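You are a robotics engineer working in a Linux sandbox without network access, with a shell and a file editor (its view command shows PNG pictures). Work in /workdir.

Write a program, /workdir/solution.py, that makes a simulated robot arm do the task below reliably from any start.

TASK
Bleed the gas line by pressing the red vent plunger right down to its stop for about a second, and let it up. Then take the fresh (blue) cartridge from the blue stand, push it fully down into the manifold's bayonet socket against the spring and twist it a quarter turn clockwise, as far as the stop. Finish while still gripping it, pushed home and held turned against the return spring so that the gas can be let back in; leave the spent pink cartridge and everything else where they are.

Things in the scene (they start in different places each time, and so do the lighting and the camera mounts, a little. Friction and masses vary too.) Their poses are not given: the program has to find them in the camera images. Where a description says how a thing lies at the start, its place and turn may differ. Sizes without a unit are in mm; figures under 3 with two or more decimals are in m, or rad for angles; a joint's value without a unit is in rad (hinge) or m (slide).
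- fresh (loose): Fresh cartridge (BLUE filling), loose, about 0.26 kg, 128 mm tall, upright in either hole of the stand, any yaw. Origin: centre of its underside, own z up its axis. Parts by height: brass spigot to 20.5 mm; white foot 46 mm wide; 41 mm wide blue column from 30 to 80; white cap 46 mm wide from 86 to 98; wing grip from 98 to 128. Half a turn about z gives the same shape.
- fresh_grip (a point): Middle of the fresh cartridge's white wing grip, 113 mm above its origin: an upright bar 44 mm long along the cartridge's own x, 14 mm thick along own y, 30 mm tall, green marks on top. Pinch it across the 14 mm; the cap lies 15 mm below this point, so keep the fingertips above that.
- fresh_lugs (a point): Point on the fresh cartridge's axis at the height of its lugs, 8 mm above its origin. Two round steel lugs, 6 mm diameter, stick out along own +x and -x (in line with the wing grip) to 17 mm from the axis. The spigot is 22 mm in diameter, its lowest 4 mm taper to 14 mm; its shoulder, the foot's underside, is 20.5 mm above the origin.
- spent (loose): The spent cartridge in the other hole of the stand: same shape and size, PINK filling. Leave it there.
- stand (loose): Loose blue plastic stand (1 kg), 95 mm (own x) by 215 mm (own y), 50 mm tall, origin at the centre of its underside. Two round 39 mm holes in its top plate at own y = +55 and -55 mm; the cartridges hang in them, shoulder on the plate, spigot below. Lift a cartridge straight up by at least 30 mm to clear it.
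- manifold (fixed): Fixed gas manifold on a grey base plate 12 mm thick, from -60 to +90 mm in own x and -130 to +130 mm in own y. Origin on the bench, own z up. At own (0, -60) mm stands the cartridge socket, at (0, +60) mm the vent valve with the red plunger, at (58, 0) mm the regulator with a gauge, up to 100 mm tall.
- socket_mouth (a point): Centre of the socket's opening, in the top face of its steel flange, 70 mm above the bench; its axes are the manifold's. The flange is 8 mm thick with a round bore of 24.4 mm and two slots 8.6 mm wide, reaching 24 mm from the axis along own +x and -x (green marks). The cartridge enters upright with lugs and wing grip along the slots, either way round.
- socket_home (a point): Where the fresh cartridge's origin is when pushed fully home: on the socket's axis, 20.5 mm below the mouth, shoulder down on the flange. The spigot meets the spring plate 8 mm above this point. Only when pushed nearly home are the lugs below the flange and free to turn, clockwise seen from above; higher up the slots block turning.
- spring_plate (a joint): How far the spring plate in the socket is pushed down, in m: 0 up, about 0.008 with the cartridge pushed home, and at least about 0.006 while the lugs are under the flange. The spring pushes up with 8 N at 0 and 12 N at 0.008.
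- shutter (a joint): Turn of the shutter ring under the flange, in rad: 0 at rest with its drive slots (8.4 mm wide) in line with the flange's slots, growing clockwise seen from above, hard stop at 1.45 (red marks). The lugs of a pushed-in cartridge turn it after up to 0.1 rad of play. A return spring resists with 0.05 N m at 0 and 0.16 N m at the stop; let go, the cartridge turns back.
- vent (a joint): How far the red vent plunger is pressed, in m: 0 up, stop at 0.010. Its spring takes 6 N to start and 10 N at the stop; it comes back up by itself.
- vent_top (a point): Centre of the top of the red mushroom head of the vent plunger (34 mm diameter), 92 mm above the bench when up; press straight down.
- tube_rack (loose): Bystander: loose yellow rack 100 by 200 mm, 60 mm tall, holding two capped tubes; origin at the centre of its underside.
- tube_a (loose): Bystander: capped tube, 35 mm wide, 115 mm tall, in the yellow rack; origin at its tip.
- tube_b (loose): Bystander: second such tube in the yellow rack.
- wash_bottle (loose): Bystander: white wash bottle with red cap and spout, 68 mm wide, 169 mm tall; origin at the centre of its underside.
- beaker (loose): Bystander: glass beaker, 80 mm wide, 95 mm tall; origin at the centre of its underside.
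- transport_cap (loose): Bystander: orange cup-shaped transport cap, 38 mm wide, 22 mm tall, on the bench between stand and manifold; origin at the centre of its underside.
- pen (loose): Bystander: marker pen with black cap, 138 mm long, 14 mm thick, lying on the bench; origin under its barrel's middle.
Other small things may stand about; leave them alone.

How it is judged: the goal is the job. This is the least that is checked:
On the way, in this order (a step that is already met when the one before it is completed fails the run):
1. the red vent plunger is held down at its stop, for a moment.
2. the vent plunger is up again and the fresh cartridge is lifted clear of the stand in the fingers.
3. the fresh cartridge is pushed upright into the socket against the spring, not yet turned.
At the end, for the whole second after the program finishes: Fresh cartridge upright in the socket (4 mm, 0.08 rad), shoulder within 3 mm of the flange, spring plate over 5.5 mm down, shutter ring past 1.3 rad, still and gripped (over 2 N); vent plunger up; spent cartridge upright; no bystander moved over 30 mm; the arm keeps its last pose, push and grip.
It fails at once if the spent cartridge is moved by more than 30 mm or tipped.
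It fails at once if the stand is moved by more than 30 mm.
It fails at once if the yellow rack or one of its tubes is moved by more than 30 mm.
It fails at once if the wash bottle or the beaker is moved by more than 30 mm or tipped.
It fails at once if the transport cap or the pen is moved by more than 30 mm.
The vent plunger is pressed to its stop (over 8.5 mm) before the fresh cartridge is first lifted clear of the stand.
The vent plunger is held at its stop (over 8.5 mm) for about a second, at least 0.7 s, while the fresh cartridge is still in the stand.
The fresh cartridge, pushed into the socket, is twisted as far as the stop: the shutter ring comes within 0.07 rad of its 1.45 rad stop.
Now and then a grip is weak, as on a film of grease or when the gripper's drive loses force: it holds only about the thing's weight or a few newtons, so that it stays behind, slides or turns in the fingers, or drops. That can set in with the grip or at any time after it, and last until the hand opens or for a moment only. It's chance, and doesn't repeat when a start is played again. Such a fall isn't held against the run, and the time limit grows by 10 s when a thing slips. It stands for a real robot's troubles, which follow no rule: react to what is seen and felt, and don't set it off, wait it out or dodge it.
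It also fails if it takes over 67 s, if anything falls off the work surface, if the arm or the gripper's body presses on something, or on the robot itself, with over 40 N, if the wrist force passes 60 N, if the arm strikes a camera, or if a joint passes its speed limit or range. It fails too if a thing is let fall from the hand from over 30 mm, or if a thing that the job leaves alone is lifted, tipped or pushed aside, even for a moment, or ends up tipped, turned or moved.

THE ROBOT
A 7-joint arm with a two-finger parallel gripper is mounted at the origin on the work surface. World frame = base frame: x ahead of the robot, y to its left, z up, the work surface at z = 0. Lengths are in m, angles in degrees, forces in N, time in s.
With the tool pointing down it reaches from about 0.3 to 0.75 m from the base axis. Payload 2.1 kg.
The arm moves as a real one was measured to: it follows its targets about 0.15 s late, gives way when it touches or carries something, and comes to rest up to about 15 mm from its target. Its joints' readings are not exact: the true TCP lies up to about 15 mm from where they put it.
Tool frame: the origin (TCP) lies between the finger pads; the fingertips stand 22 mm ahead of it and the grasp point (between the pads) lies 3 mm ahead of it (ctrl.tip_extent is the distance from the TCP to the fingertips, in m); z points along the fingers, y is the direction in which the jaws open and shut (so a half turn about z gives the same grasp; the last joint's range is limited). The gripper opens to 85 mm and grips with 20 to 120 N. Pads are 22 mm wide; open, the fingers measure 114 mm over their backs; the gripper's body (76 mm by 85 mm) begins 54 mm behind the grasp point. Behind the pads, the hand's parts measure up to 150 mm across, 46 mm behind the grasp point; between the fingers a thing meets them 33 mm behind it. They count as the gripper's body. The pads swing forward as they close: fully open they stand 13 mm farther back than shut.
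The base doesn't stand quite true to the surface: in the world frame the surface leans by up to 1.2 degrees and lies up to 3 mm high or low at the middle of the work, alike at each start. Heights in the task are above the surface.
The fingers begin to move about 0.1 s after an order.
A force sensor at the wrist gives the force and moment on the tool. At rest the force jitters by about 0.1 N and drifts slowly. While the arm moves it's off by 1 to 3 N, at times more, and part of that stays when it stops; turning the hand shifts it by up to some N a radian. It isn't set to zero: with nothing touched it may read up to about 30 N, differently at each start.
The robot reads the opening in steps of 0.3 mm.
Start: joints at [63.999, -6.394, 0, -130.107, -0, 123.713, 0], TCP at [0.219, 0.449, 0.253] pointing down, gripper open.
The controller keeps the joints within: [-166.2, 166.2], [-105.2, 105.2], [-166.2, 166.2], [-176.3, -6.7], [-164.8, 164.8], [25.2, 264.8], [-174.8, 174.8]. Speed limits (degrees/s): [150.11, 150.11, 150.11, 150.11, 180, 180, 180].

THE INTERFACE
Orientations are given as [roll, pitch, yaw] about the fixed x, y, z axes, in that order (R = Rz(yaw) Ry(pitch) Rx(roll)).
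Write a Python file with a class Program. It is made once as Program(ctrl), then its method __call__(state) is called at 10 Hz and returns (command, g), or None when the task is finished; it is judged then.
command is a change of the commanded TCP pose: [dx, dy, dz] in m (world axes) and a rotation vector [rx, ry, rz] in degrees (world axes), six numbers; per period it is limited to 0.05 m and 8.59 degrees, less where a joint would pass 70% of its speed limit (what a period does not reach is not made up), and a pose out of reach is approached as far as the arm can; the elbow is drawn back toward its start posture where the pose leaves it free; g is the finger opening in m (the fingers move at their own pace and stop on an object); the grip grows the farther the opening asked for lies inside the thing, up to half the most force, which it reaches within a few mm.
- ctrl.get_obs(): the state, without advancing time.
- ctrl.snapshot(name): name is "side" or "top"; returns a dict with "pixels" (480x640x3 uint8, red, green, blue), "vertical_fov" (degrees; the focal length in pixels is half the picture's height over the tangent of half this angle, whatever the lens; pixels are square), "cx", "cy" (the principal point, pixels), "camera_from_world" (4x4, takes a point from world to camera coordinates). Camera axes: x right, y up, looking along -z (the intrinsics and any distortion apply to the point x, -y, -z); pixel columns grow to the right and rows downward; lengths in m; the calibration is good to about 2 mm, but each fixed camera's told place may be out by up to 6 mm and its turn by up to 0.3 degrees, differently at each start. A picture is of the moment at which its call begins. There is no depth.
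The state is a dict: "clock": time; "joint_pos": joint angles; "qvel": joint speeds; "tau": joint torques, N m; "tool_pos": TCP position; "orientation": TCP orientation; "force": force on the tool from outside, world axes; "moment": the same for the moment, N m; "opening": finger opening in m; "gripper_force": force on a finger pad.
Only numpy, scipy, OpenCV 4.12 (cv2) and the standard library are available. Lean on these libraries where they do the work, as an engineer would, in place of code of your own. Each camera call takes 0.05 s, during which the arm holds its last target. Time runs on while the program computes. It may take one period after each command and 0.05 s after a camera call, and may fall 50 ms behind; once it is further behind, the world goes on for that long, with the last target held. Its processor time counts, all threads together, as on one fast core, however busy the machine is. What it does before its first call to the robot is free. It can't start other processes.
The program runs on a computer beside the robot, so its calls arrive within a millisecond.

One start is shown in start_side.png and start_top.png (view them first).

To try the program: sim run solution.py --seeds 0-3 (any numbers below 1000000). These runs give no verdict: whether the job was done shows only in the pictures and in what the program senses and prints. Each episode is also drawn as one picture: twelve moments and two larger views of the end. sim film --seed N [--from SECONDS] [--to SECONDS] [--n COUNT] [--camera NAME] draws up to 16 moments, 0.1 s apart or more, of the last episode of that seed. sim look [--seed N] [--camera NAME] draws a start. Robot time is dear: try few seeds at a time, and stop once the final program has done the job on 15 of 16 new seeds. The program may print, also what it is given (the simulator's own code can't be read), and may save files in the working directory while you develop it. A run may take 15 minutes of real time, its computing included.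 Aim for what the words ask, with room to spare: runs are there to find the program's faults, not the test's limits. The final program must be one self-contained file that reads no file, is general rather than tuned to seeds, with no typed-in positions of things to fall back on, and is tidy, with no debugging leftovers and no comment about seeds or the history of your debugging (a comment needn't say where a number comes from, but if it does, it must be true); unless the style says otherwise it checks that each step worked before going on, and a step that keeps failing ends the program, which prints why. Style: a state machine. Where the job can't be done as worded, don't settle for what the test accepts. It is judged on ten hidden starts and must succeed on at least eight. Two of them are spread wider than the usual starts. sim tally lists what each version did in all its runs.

View /workdir/start_side.png

View /workdir/start_top.png

```bash
cd /workdir; ls -la; sim --help; sim run --help; sim look --help; sim film --help; nproc; python3 -c "import cv2,scipy,numpy;print(cv2.__version__,scipy.__version__,numpy.__version__)"
```

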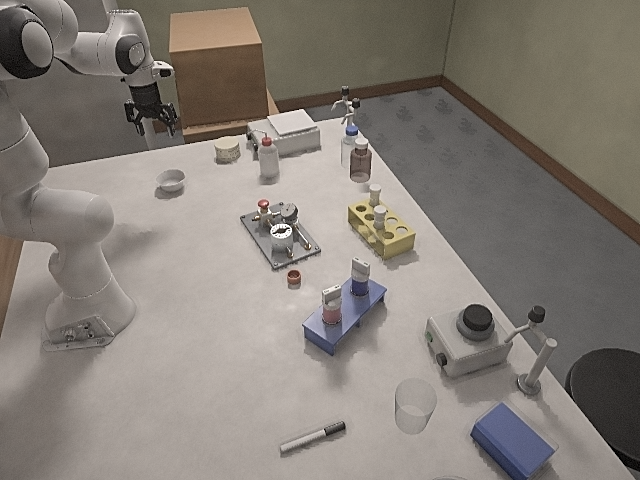

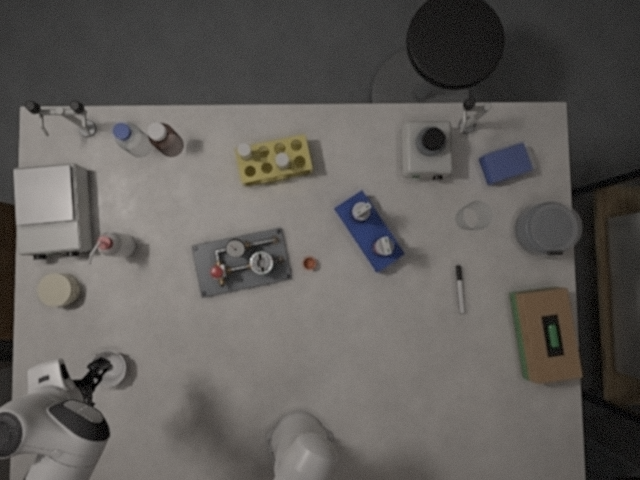

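```text
total 836
drwxr-xr-x  3 agent agent   4096 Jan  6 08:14 .
drwxr-xr-x 23 root  root    4096 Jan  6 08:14 ..
drwxr-xr-x  2 agent agent   4096 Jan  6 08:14 pics
-rw-r--r--  1 agent agent 430157 Jan  1  1970 start_side.png
-rw-r--r--  1 agent agent 409418 Jan  1  1970 start_top.png
usage: sim [-h] {run,look,film,tally} ...

positional arguments:
  {run,look,film,tally}

options:
  -h, --help            show this help message and exit
usage: sim run [-h] [--seeds SEEDS] [--film] program

positional arguments:
  program

options:
  -h, --help     show this help message and exit
  --seeds SEEDS
  --film
usage: sim look [-h] [--seed SEED] [--camera CAMERA]

options:
  -h, --help       show this help message and exit
  --seed SEED
  --camera CAMERA
usage: sim film [-h] [--seed SEED] [--from START] [--to STOP] [--n N]
                [--camera CAMERA]

options:
  -h, --help       show this help message and exit
  --seed SEED
  --from START
  --to STOP
  --n N
  --camera CAMERA
4
4.12.0 1.16.1 2.3.5
```

```bash
cd /workdir; sim look --seed 1; sim look --seed 2 --camera top; ls -la pics; sim tally
cat > probe.py <<'E'
import numpy as np, pickle, time, os
class Program:
    def __init__(s, ctrl):
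        s.c=ctrl; s.n=0
        print([a for a in dir(ctrl) if not a.startswith('_')], ctrl.tip_extent)
    def __call__(s, st):
        d={'st':st}
        for n in ('side','top'):
            d[n]=[s.c.snapshot(n) for _ in range(4)]
            print({k:v for k,v in d[n][0].items() if k!='pixels'})
        print(st)
        os.makedirs('data',exist_ok=True)
        pickle.dump(d,open('data/start_%02d.pkl'%len([f for f in os.listdir('data') if f.startswith('start')]),'wb'))
        return None
E
sim run probe.py --seeds 0-1; ls data pics
```

```text
picture: /workdir/pics/look_1.png
picture: /workdir/pics/look_2.png
total 816
drwxr-xr-x 2 agent agent   4096 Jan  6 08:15 .
drwxr-xr-x 3 agent agent   4096 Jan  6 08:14 ..
-rw-r--r-- 1 agent agent 426012 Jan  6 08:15 look_1.png
-rw-r--r-- 1 agent agent 397156 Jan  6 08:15 look_2.png
no runs yet
seed 0: ran (1.7 s)
  peaks (forces smoothed over 0.04 s; joint_speed as a share of its limit): {'wrist_N': 0.04, 'joint_speed': 0.0}
  printed:
    ['PlanningError', 'get_obs', 'snapshot', 'tip_extent'] 0.022
    {'vertical_fov': 55.81430201241499, 'cx': 319.50292243884417, 'cy': 242.70757547100328, 'camera_from_world': array([[ 0.95621096, -0.29264353, -0.00451264, -0.54978113],
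           [ 0.20103047,  0.64550381,  0.73682534, -0.16031425],
           [-0.21271424, -0.70546765,  0.67606808, -1.12777494],
           [ 0.        ,  0.        ,  0.        ,  1.        ]])}
    {'vertical_fov': 54.679008323309496, 'cx': 312.2877996299086, 'cy': 241.0944866400873, 'camera_from_world': array([[-0.00732688, -0.99997191,  0.00158006, -0.04703677],
           [ 0.99634711, -0.00716587,  0.08509454, -0.56668015],
           [-0.08508083,  0.00219777,  0.99637163, -1.25858371],
           [ 0.        ,  0.        ,  0.        ,  1.        ]])}
    {'clock': 0.0, 'joint_pos': array([ 6.39992392e+01, -6.09618194e+00,  2.39137039e-03, -1.30069874e+02,
            1.92785360e-07,  1.23721592e+02,  2.79866335e-04]), 'qvel': array([-0.06036274, -0.00756401, -0.04896356, -0.01249418,  0.01216218,
            0.07556717,  0.00271225]), 'tau': array([ -0.3259119 , -27.92445078,  -0.39771076,  23.55685339,
             0.65841353,   2.56511428,  -0.04299974]), 'tool_pos': array([0.21912419, 0.44930252, 0.25102255]), 'orientation': array([179.99974497,   0.25210014,  64.00133599]), 'force': array([ 2.56910254,  4.83607064, -8.0939277 ]), 'moment': array([ 0.10953313, -0.15323493, -0.05868862]), 'gripper_force': 0.0, 'opening': 0.085428}
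seed 1: ran (1.7 s)
  peaks (forces smoothed over 0.04 s; joint_speed as a share of its limit): {'wrist_N': 0.04, 'joint_speed': 0.0}
  printed:
    ['PlanningError', 'get_obs', 'snapshot', 'tip_extent'] 0.022
    {'vertical_fov': 55.81430201241499, 'cx': 319.50292243884417, 'cy': 242.70757547100328, 'camera_from_world': array([[ 0.94851148, -0.31523198, -0.03089927, -0.53820632],
           [ 0.23747306,  0.64318549,  0.72795534, -0.18574269],
           [-0.20960084, -0.69781174,  0.68492792, -1.1299587 ],
           [ 0.        ,  0.        ,  0.        ,  1.        ]])}
    {'vertical_fov': 54.679008323309496, 'cx': 312.2877996299086, 'cy': 241.0944866400873, 'camera_from_world': array([[-0.0201263 , -0.99979235, -0.00319274, -0.02467763],
           [ 0.99535779, -0.02033744,  0.09407047, -0.56314077],
           [-0.09411587, -0.00128463,  0.99556042, -1.27633398],
           [ 0.        ,  0.        ,  0.        ,  1.        ]])}
    {'clock': 0.0, 'joint_pos': array([ 6.39994142e+01, -6.09602158e+00,  2.14734231e-03, -1.30070048e+02,
            4.96230770e-05,  1.23722054e+02, -6.59985562e-05]), 'qvel': array([-0.05248889,  0.01243275,  0.05376611,  0.03408713,  0.01892115,
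            0.03469574,  0.01813856]), 'tau': array([ -0.3187986 , -27.87152113,  -0.37226554,  23.61986023,
             0.7055626 ,   2.58544298,  -0.04382847]), 'tool_pos': array([0.21912483, 0.4493029 , 0.25102048]), 'orientation': array([179.9998134 ,   0.25197184,  64.00158686]), 'force': array([ 0.69206155, -4.68290967, -2.08908598]), 'moment': array([-0.04728145,  0.01173883, -0.05882178]), 'gripper_force': 0.0, 'opening': 0.085428}
2 run
data:
start_00.pkl
start_01.pkl

pics:
look_1.png
look_2.png
```

```bash
cd /workdir; cat > crop.py <<'E'
import pickle,numpy as np,cv2,sys
def proj(c,P):
    T=c['camera_from_world']; p=np.atleast_2d(P)@T[:3,:3].T+T[:3,3]
    f=240/np.tan(np.radians(c['vertical_fov'])/2)
    return np.c_[c['cx']+f*p[:,0]/-p[:,2], c['cy']+f*-p[:,1]/-p[:,2]]
for i in (0,1):
    d=pickle.load(open('data/start_%02d.pkl'%i,'rb'))
    rows=[]
    for n in ('side','top'):
        c=d[n][0]; print(np.linalg.inv(c['camera_from_world'])[:3,3])
        im=np.mean([x['pixels'] for x in d[n]],0)
        print(np.std(d[n][0]['pixels'].astype(float)-d[n][1]['pixels'])/1.414)
        u,v=proj(c,[.52,-.03,.04])[0].astype(int)
        cr=im[v-90:v+90,u-130:u+130].astype(np.uint8)
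        rows.append(cv2.resize(cr,None,fx=5,fy=5,interpolation=cv2.INTER_CUBIC))
        cv2.imwrite('pics/c%d%s.png'%(i,n),rows[-1][...,::-1])
E
python3 crop.py
```

View /workdir/pics/c0side.png

View /workdir/pics/c0top.png

View /workdir/pics/c1side.png

View /workdir/pics/c1top.png

```text
[ 0.31776346 -0.83869129  0.89252247]
2.0063941567527226
[ 0.43990661 -0.03776496  1.32356373]
2.399841500294482
[ 0.318041   -0.85301516  0.87809528]
2.132207455480041
[ 0.45718415 -0.04833013  1.30231281]
2.424942497412326
```

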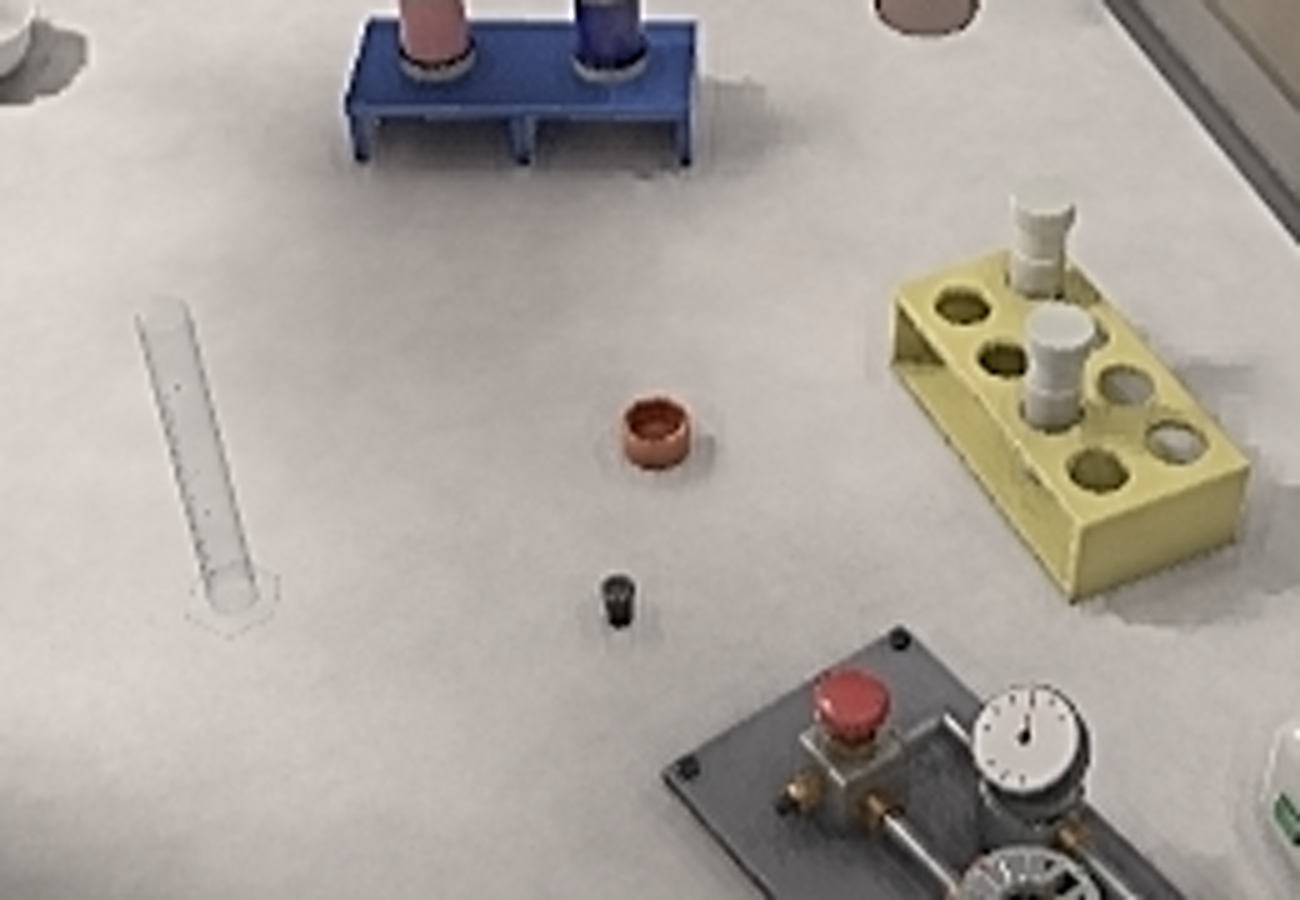

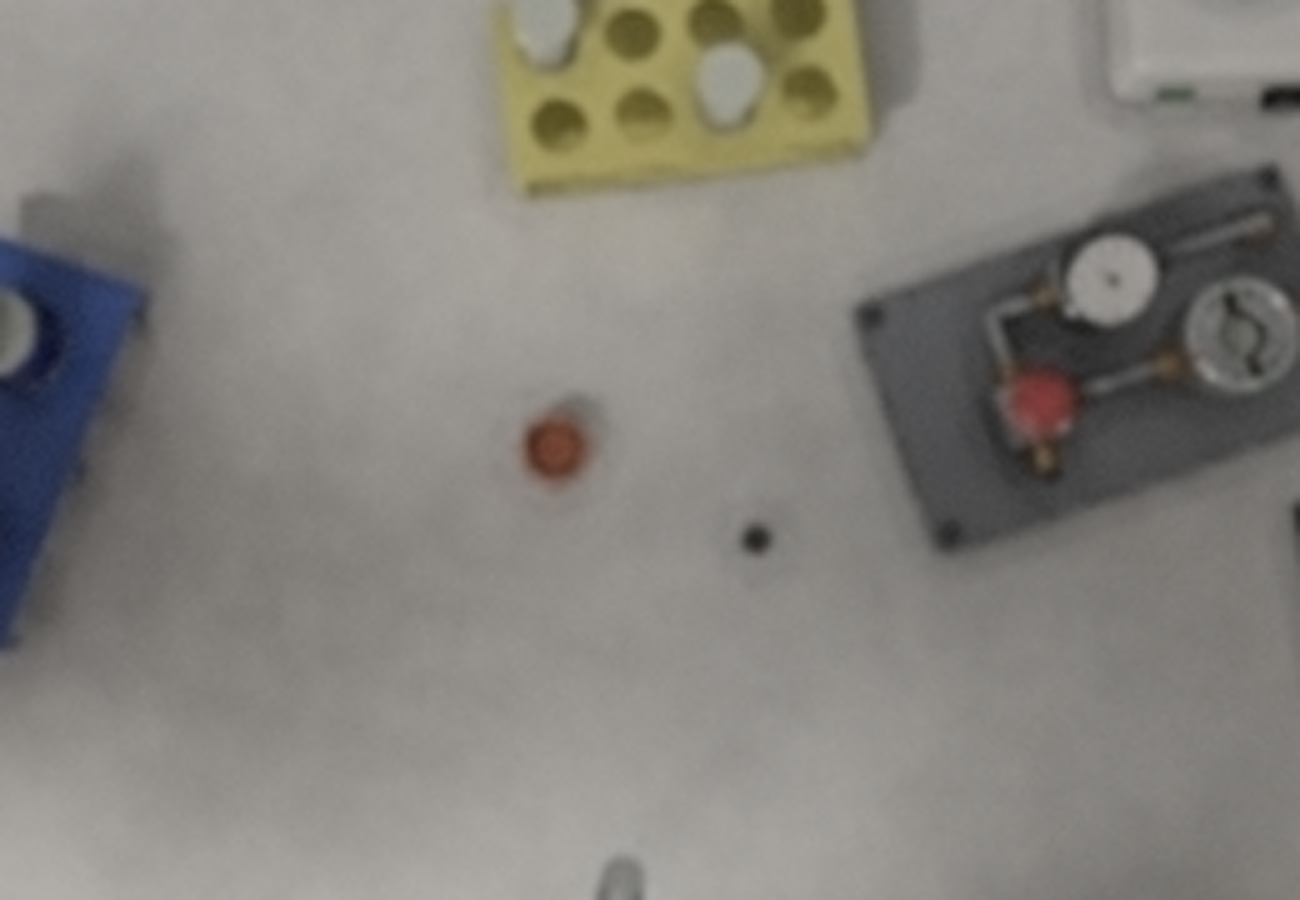

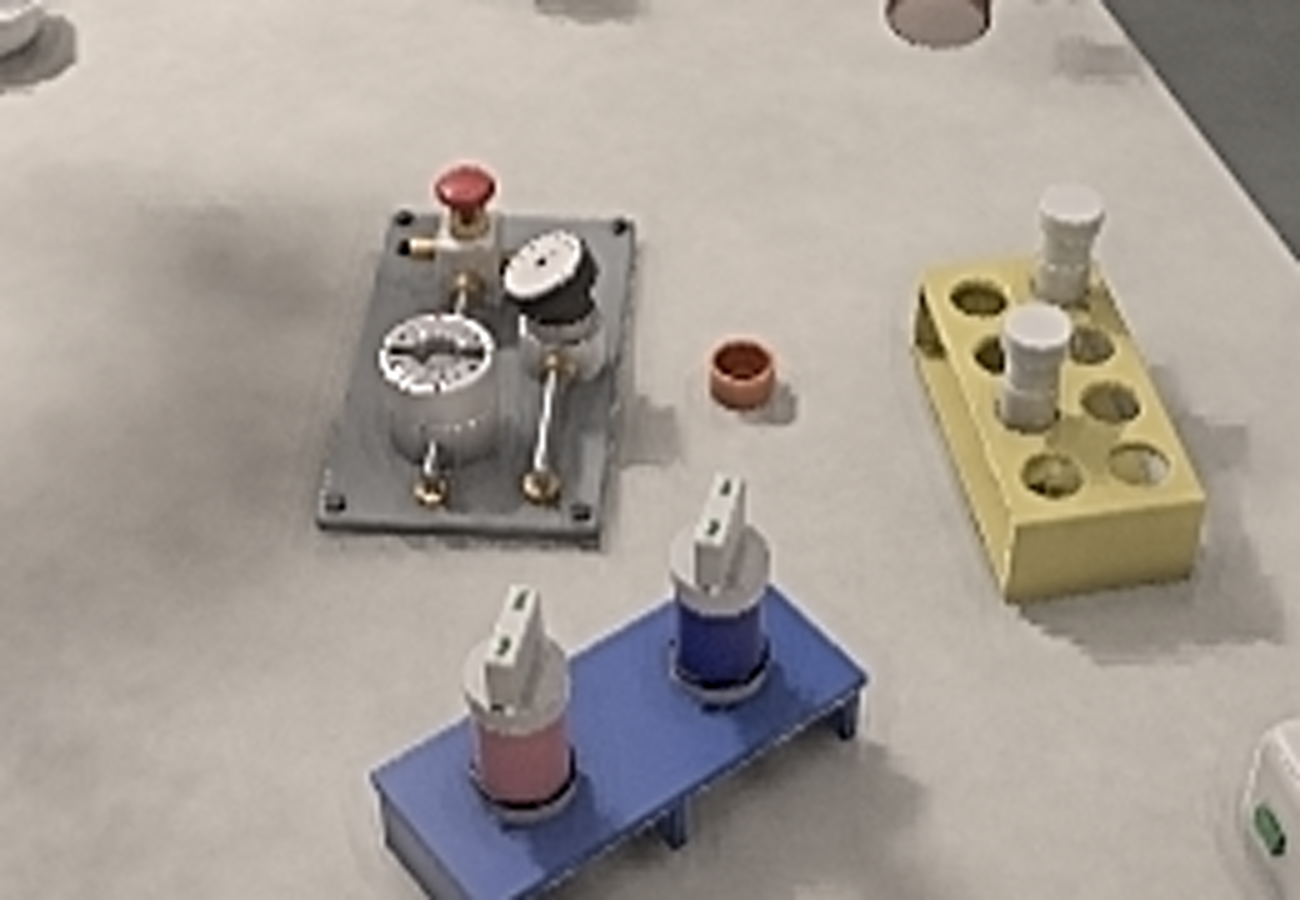

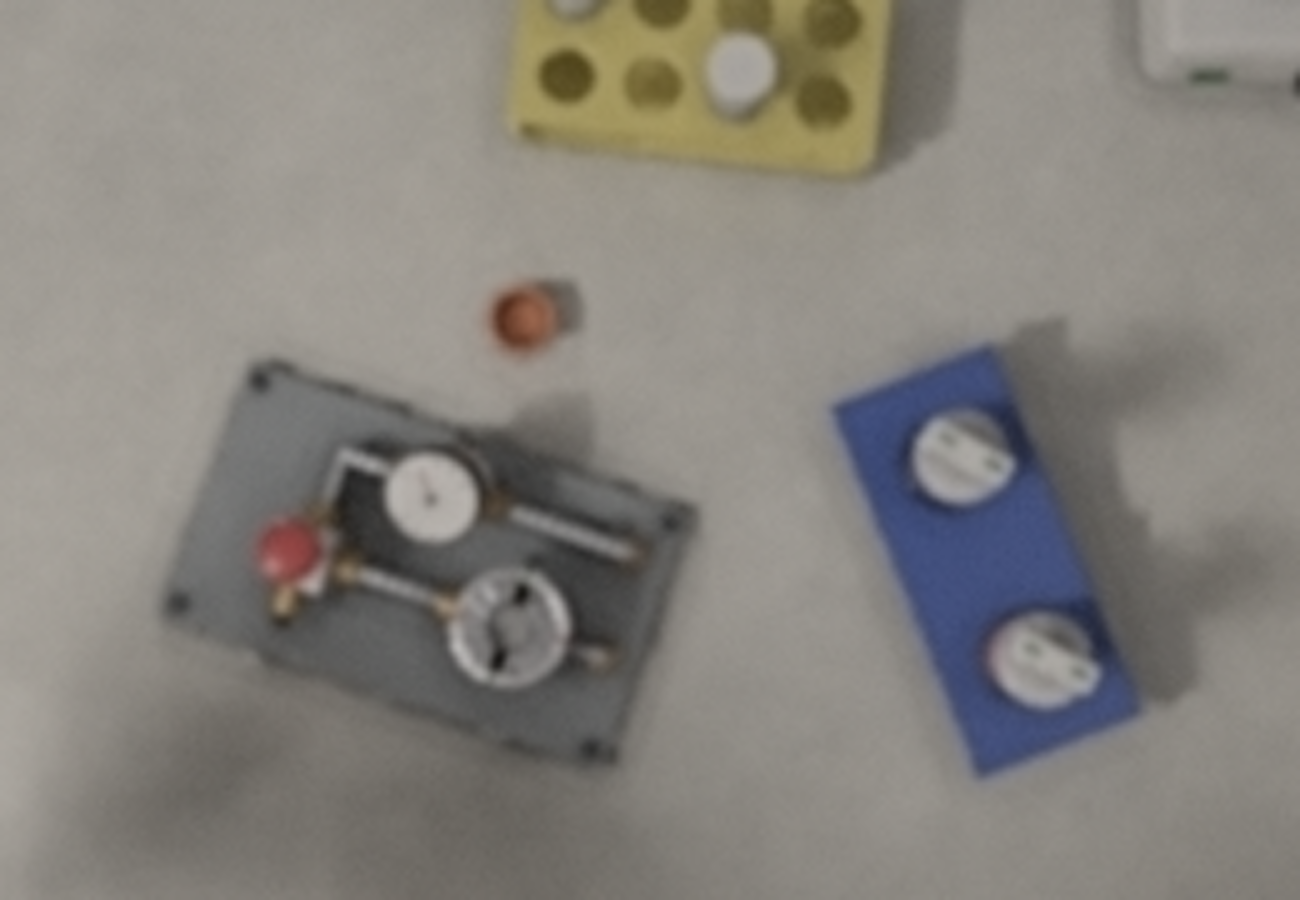

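```bash
cd /workdir; mkdir -p looks; for s in $(seq 0 23); do for c in side top; do sim look --seed $s --camera $c >/dev/null; mv pics/look_$s.png looks/${s}_$c.png; done; done
python3 - <<'E'
import cv2,numpy as np
for c in ('side','top'):
    ims=[cv2.imread(f'looks/{s}_{c}.png') for s in range(24)]
    print(ims[0].shape)
    cr=[i[120:440,150:500] if c=='side' else i[90:410,140:490] for i in ims]
    for k,i in enumerate(cr): cv2.putText(i,str(k),(5,20),0,.7,(0,0,255),2)
    cv2.imwrite(f'pics/m_{c}.png',np.vstack([np.hstack(cr[r*6:r*6+6]) for r in range(4)]))
E
sim tally
```

View /workdir/pics/m_side.png

View /workdir/pics/m_top.png

```text
version 1, probe.py: 2 runs, on seeds 0-1; peak wrist force 0 N, highest fall 0 mm, largest shift of a thing to be left alone 0 mm
The program as it stands hasn't run.
mv: cannot stat 'pics/look_0.png': No such file or directory
mv: cannot stat 'pics/look_0.png': No such file or directory
mv: cannot stat 'pics/look_1.png': No such file or directory
mv: cannot stat 'pics/look_2.png': No such file or directory
mv: cannot stat 'pics/look_3.png': No such file or directory
mv: cannot stat 'pics/look_4.png': No such file or directory
mv: cannot stat 'pics/look_5.png': No such file or directory
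mv: cannot stat 'pics/look_6.png': No such file or directory
mv: cannot stat 'pics/look_7.png': No such file or directory
mv: cannot stat 'pics/look_8.png': No such file or directory
mv: cannot stat 'pics/look_9.png': No such file or directory
mv: cannot stat 'pics/look_10.png': No such file or directory
mv: cannot stat 'pics/look_11.png': No such file or directory
mv: cannot stat 'pics/look_12.png': No such file or directory
mv: cannot stat 'pics/look_13.png': No such file or directory
mv: cannot stat 'pics/look_14.png': No such file or directory
mv: cannot stat 'pics/look_15.png': No such file or directory
mv: cannot stat 'pics/look_16.png': No such file or directory
mv: cannot stat 'pics/look_17.png': No such file or directory
mv: cannot stat 'pics/look_18.png': No such file or directory
mv: cannot stat 'pics/look_19.png': No such file or directory
mv: cannot stat 'pics/look_20.png': No such file or directory
mv: cannot stat 'pics/look_21.png': No such file or directory
mv: cannot stat 'pics/look_22.png': No such file or directory
mv: cannot stat 'pics/look_23.png': No such file or directory
[ WARN:0@0.010] global loadsave.cpp:275 findDecoder imread_('looks/0_side.png'): can't open/read file: check file path/integrity
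Traceback (most recent call last):
  File "<stdin>", line 4, in <module>
AttributeError: 'NoneType' object has no attribute 'shape'
```

```text
The path /workdir/pics/m_side.png does not exist. Please provide a valid path.
```

```text
The path /workdir/pics/m_top.png does not exist. Please provide a valid path.
```

```bash
cd /workdir; ls pics looks; rm -f looks/*; for s in $(seq 0 23); do for c in side top; do f=$(sim look --seed $s --camera $c | sed 's/picture: //'); mv $f looks/${s}_$c.png; done; done; rm -f pics/look_*
python3 - <<'E'
import cv2,numpy as np
for c in ('side','top'):
    ims=[cv2.imread(f'looks/{s}_{c}.png') for s in range(24)]
    print(ims[0].shape)
    cr=[i[120:440,150:500].copy() if c=='side' else i[90:410,140:490].copy() for i in ims]
    for k,i in enumerate(cr): cv2.putText(i,str(k),(5,20),0,.7,(0,0,255),2)
    cv2.imwrite(f'pics/m_{c}.png',np.vstack([np.hstack(cr[r*6:r*6+6]) for r in range(4)]))
E
```

View /workdir/pics/m_side.png

View /workdir/pics/m_top.png

```text
looks:
10_side.png
11_side.png
12_side.png
13_side.png
14_side.png
15_side.png
16_side.png
17_side.png
18_side.png
19_side.png
1_side.png
20_side.png
21_side.png
22_side.png
23_side.png
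2_side.png
3_side.png
4_side.png
5_side.png
6_side.png
7_side.png
8_side.png
9_side.png

pics:
c0side.png
c0top.png
c1side.png
c1top.png
look_24.png
look_25.png
look_26.png
look_27.png
look_28.png
look_29.png
look_30.png
look_31.png
look_32.png
look_33.png
look_34.png
look_35.png
look_36.png
look_37.png
look_38.png
look_39.png
look_40.png
look_41.png
look_42.png
look_43.png
look_44.png
look_45.png
look_46.png
look_47.png
look_48.png
look_49.png
look_50.png
(480, 640, 3)
(480, 640, 3)
```

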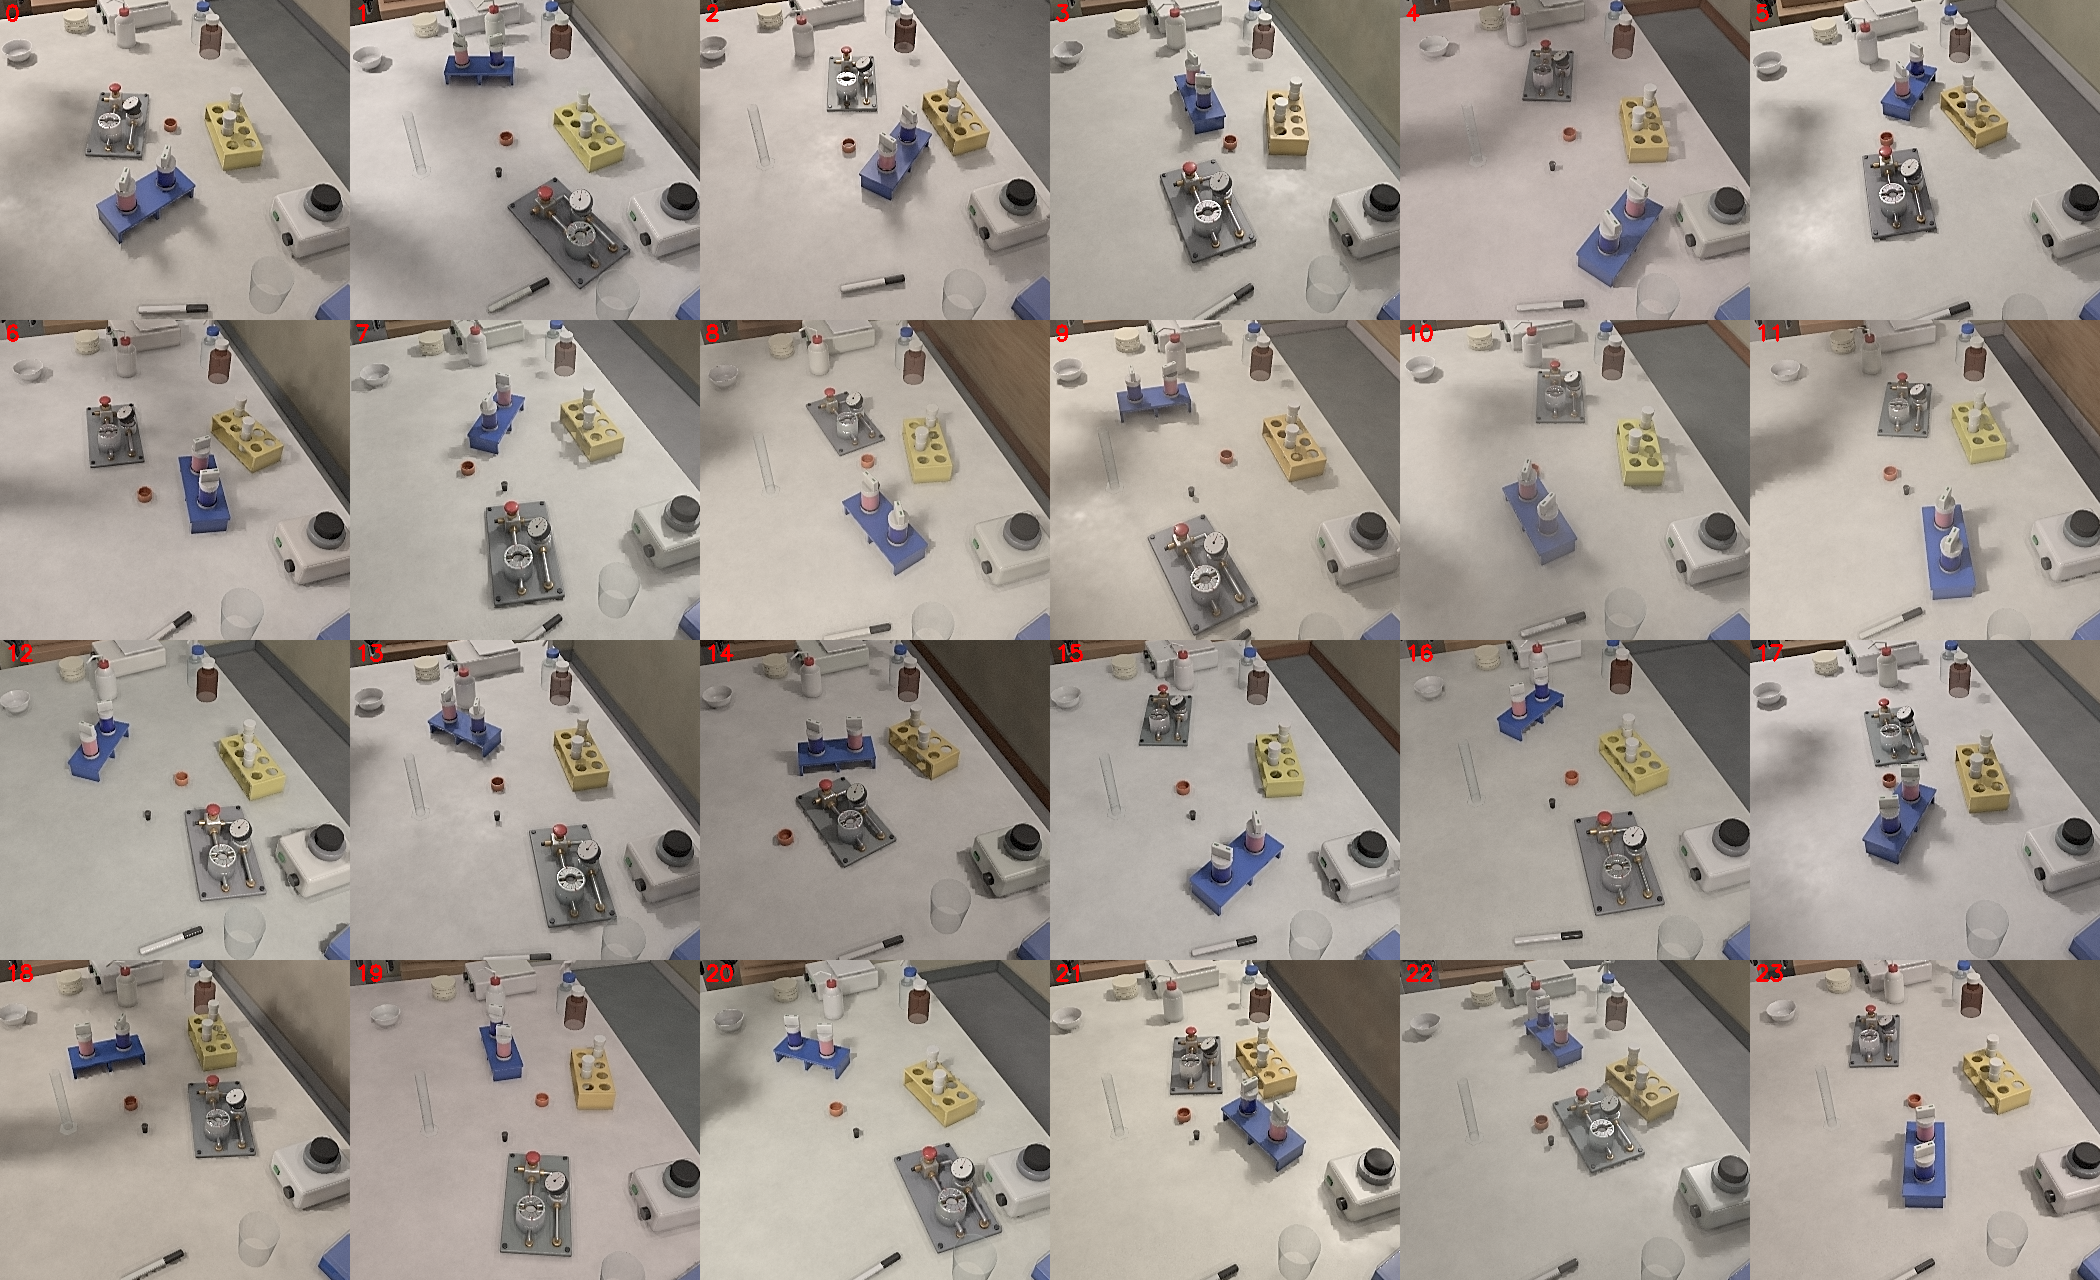

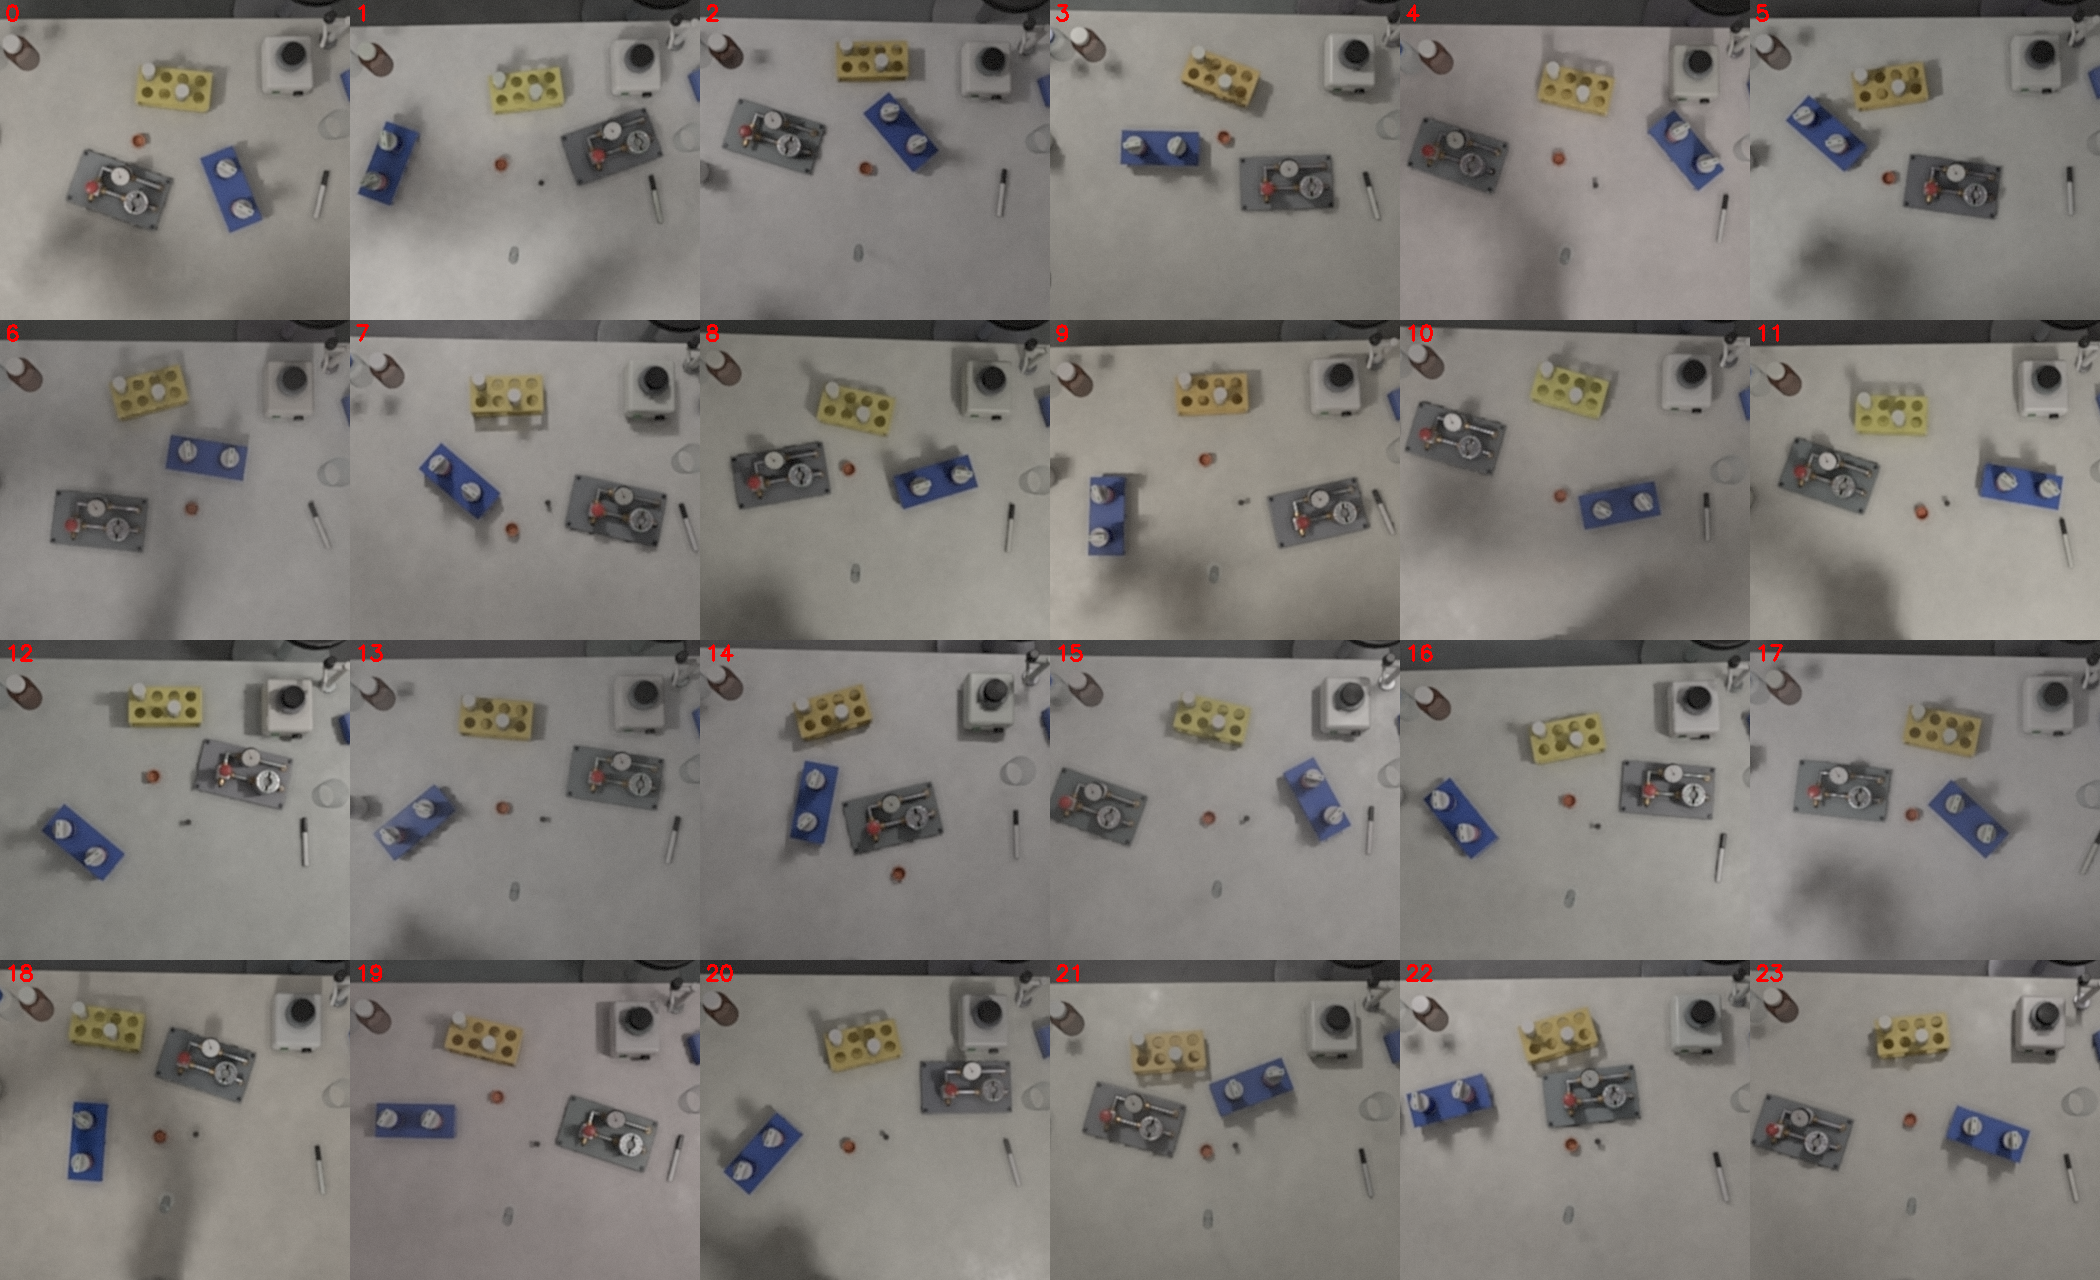

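```bash
cd /workdir; cat > util.py <<'E'
import pickle,numpy as np,cv2
def proj(c,P):
    T=c['camera_from_world']; p=np.atleast_2d(P)@T[:3,:3].T+T[:3,3]
    f=240/np.tan(np.radians(c['vertical_fov'])/2)
    return np.c_[c['cx']+f*p[:,0]/-p[:,2], c['cy']+f*-p[:,1]/-p[:,2]]
def back(c,uv,z):
    W=np.linalg.inv(c['camera_from_world']); f=240/np.tan(np.radians(c['vertical_fov'])/2)
    d=W[:3,:3]@[(uv[0]-c['cx'])/f,-(uv[1]-c['cy'])/f,-1]
    return W[:3,3]+d*(z-W[2,3])/d[2]
E
python3 - <<'E'
from util import *
d=pickle.load(open('data/start_01.pkl','rb'))
def uv(n,x,y):
    u,v=proj(d[n][0],[.52,-.03,.04])[0].astype(int)
    return np.array([u-130+(x+.5)/5-.5,v-90+(y+.5)/5-.5])
for nm,z,s,t in [('vent',.088,(465,185),(289,548)),('sock',.07,(437,353),(509,627)),('fresh',.1575,(721,506),(971,452)),('spent',.1575,(511,622),(1055,660)),
  ('b1',.015,(404,218),(178,601)),('b2',.015,(621,227),(260,381)),('b3',.015,(581,512),(674,520)),('b4',.015,(336,502),(593,749)),
  ('s1',.05,(771,585),(833,408)),('s2',.05,(868,678),(995,343)),('s3',.05,(371,776),(979,777)),('g1',.1575,(728,487),(948,440)),('g2',.1575,(714,526),(994,463))]:
    print(nm,back(d['side'][0],uv('side',*s),z).round(4),back(d['top'][0],uv('top',*t),z).round(4))
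E
```

```text
vent [0.4626 0.1619 0.088 ] [0.4705 0.1606 0.088 ]
sock [0.4217 0.0474 0.07  ] [0.4283 0.0473 0.07  ]
fresh [ 0.5102 -0.1862  0.1575] [ 0.5146 -0.1876  0.1575]
spent [ 0.4068 -0.2246  0.1575] [ 0.4123 -0.227   0.1575]
b1 [0.4339 0.2349 0.015 ] [0.4426 0.2342 0.015 ]
b2 [0.5575 0.1872 0.015 ] [0.5641 0.19   0.015 ]
b3 [ 0.4765 -0.0367  0.015 ] [ 0.4852 -0.0398  0.015 ]
b4 [0.3544 0.009  0.015 ] [0.36   0.0055 0.015 ]
s1 [ 0.5468 -0.1453  0.05  ] [ 0.5443 -0.1264  0.05  ]
s2 [ 0.5727 -0.2145  0.05  ] [ 0.579  -0.2147  0.05  ]
s3 [ 0.3393 -0.2017  0.05  ] [ 0.3464 -0.2019  0.05  ]
g1 [ 0.5165 -0.1759  0.1575] [ 0.5206 -0.1763  0.1575]
g2 [ 0.5038 -0.1969  0.1575] [ 0.509  -0.1988  0.1575]
```

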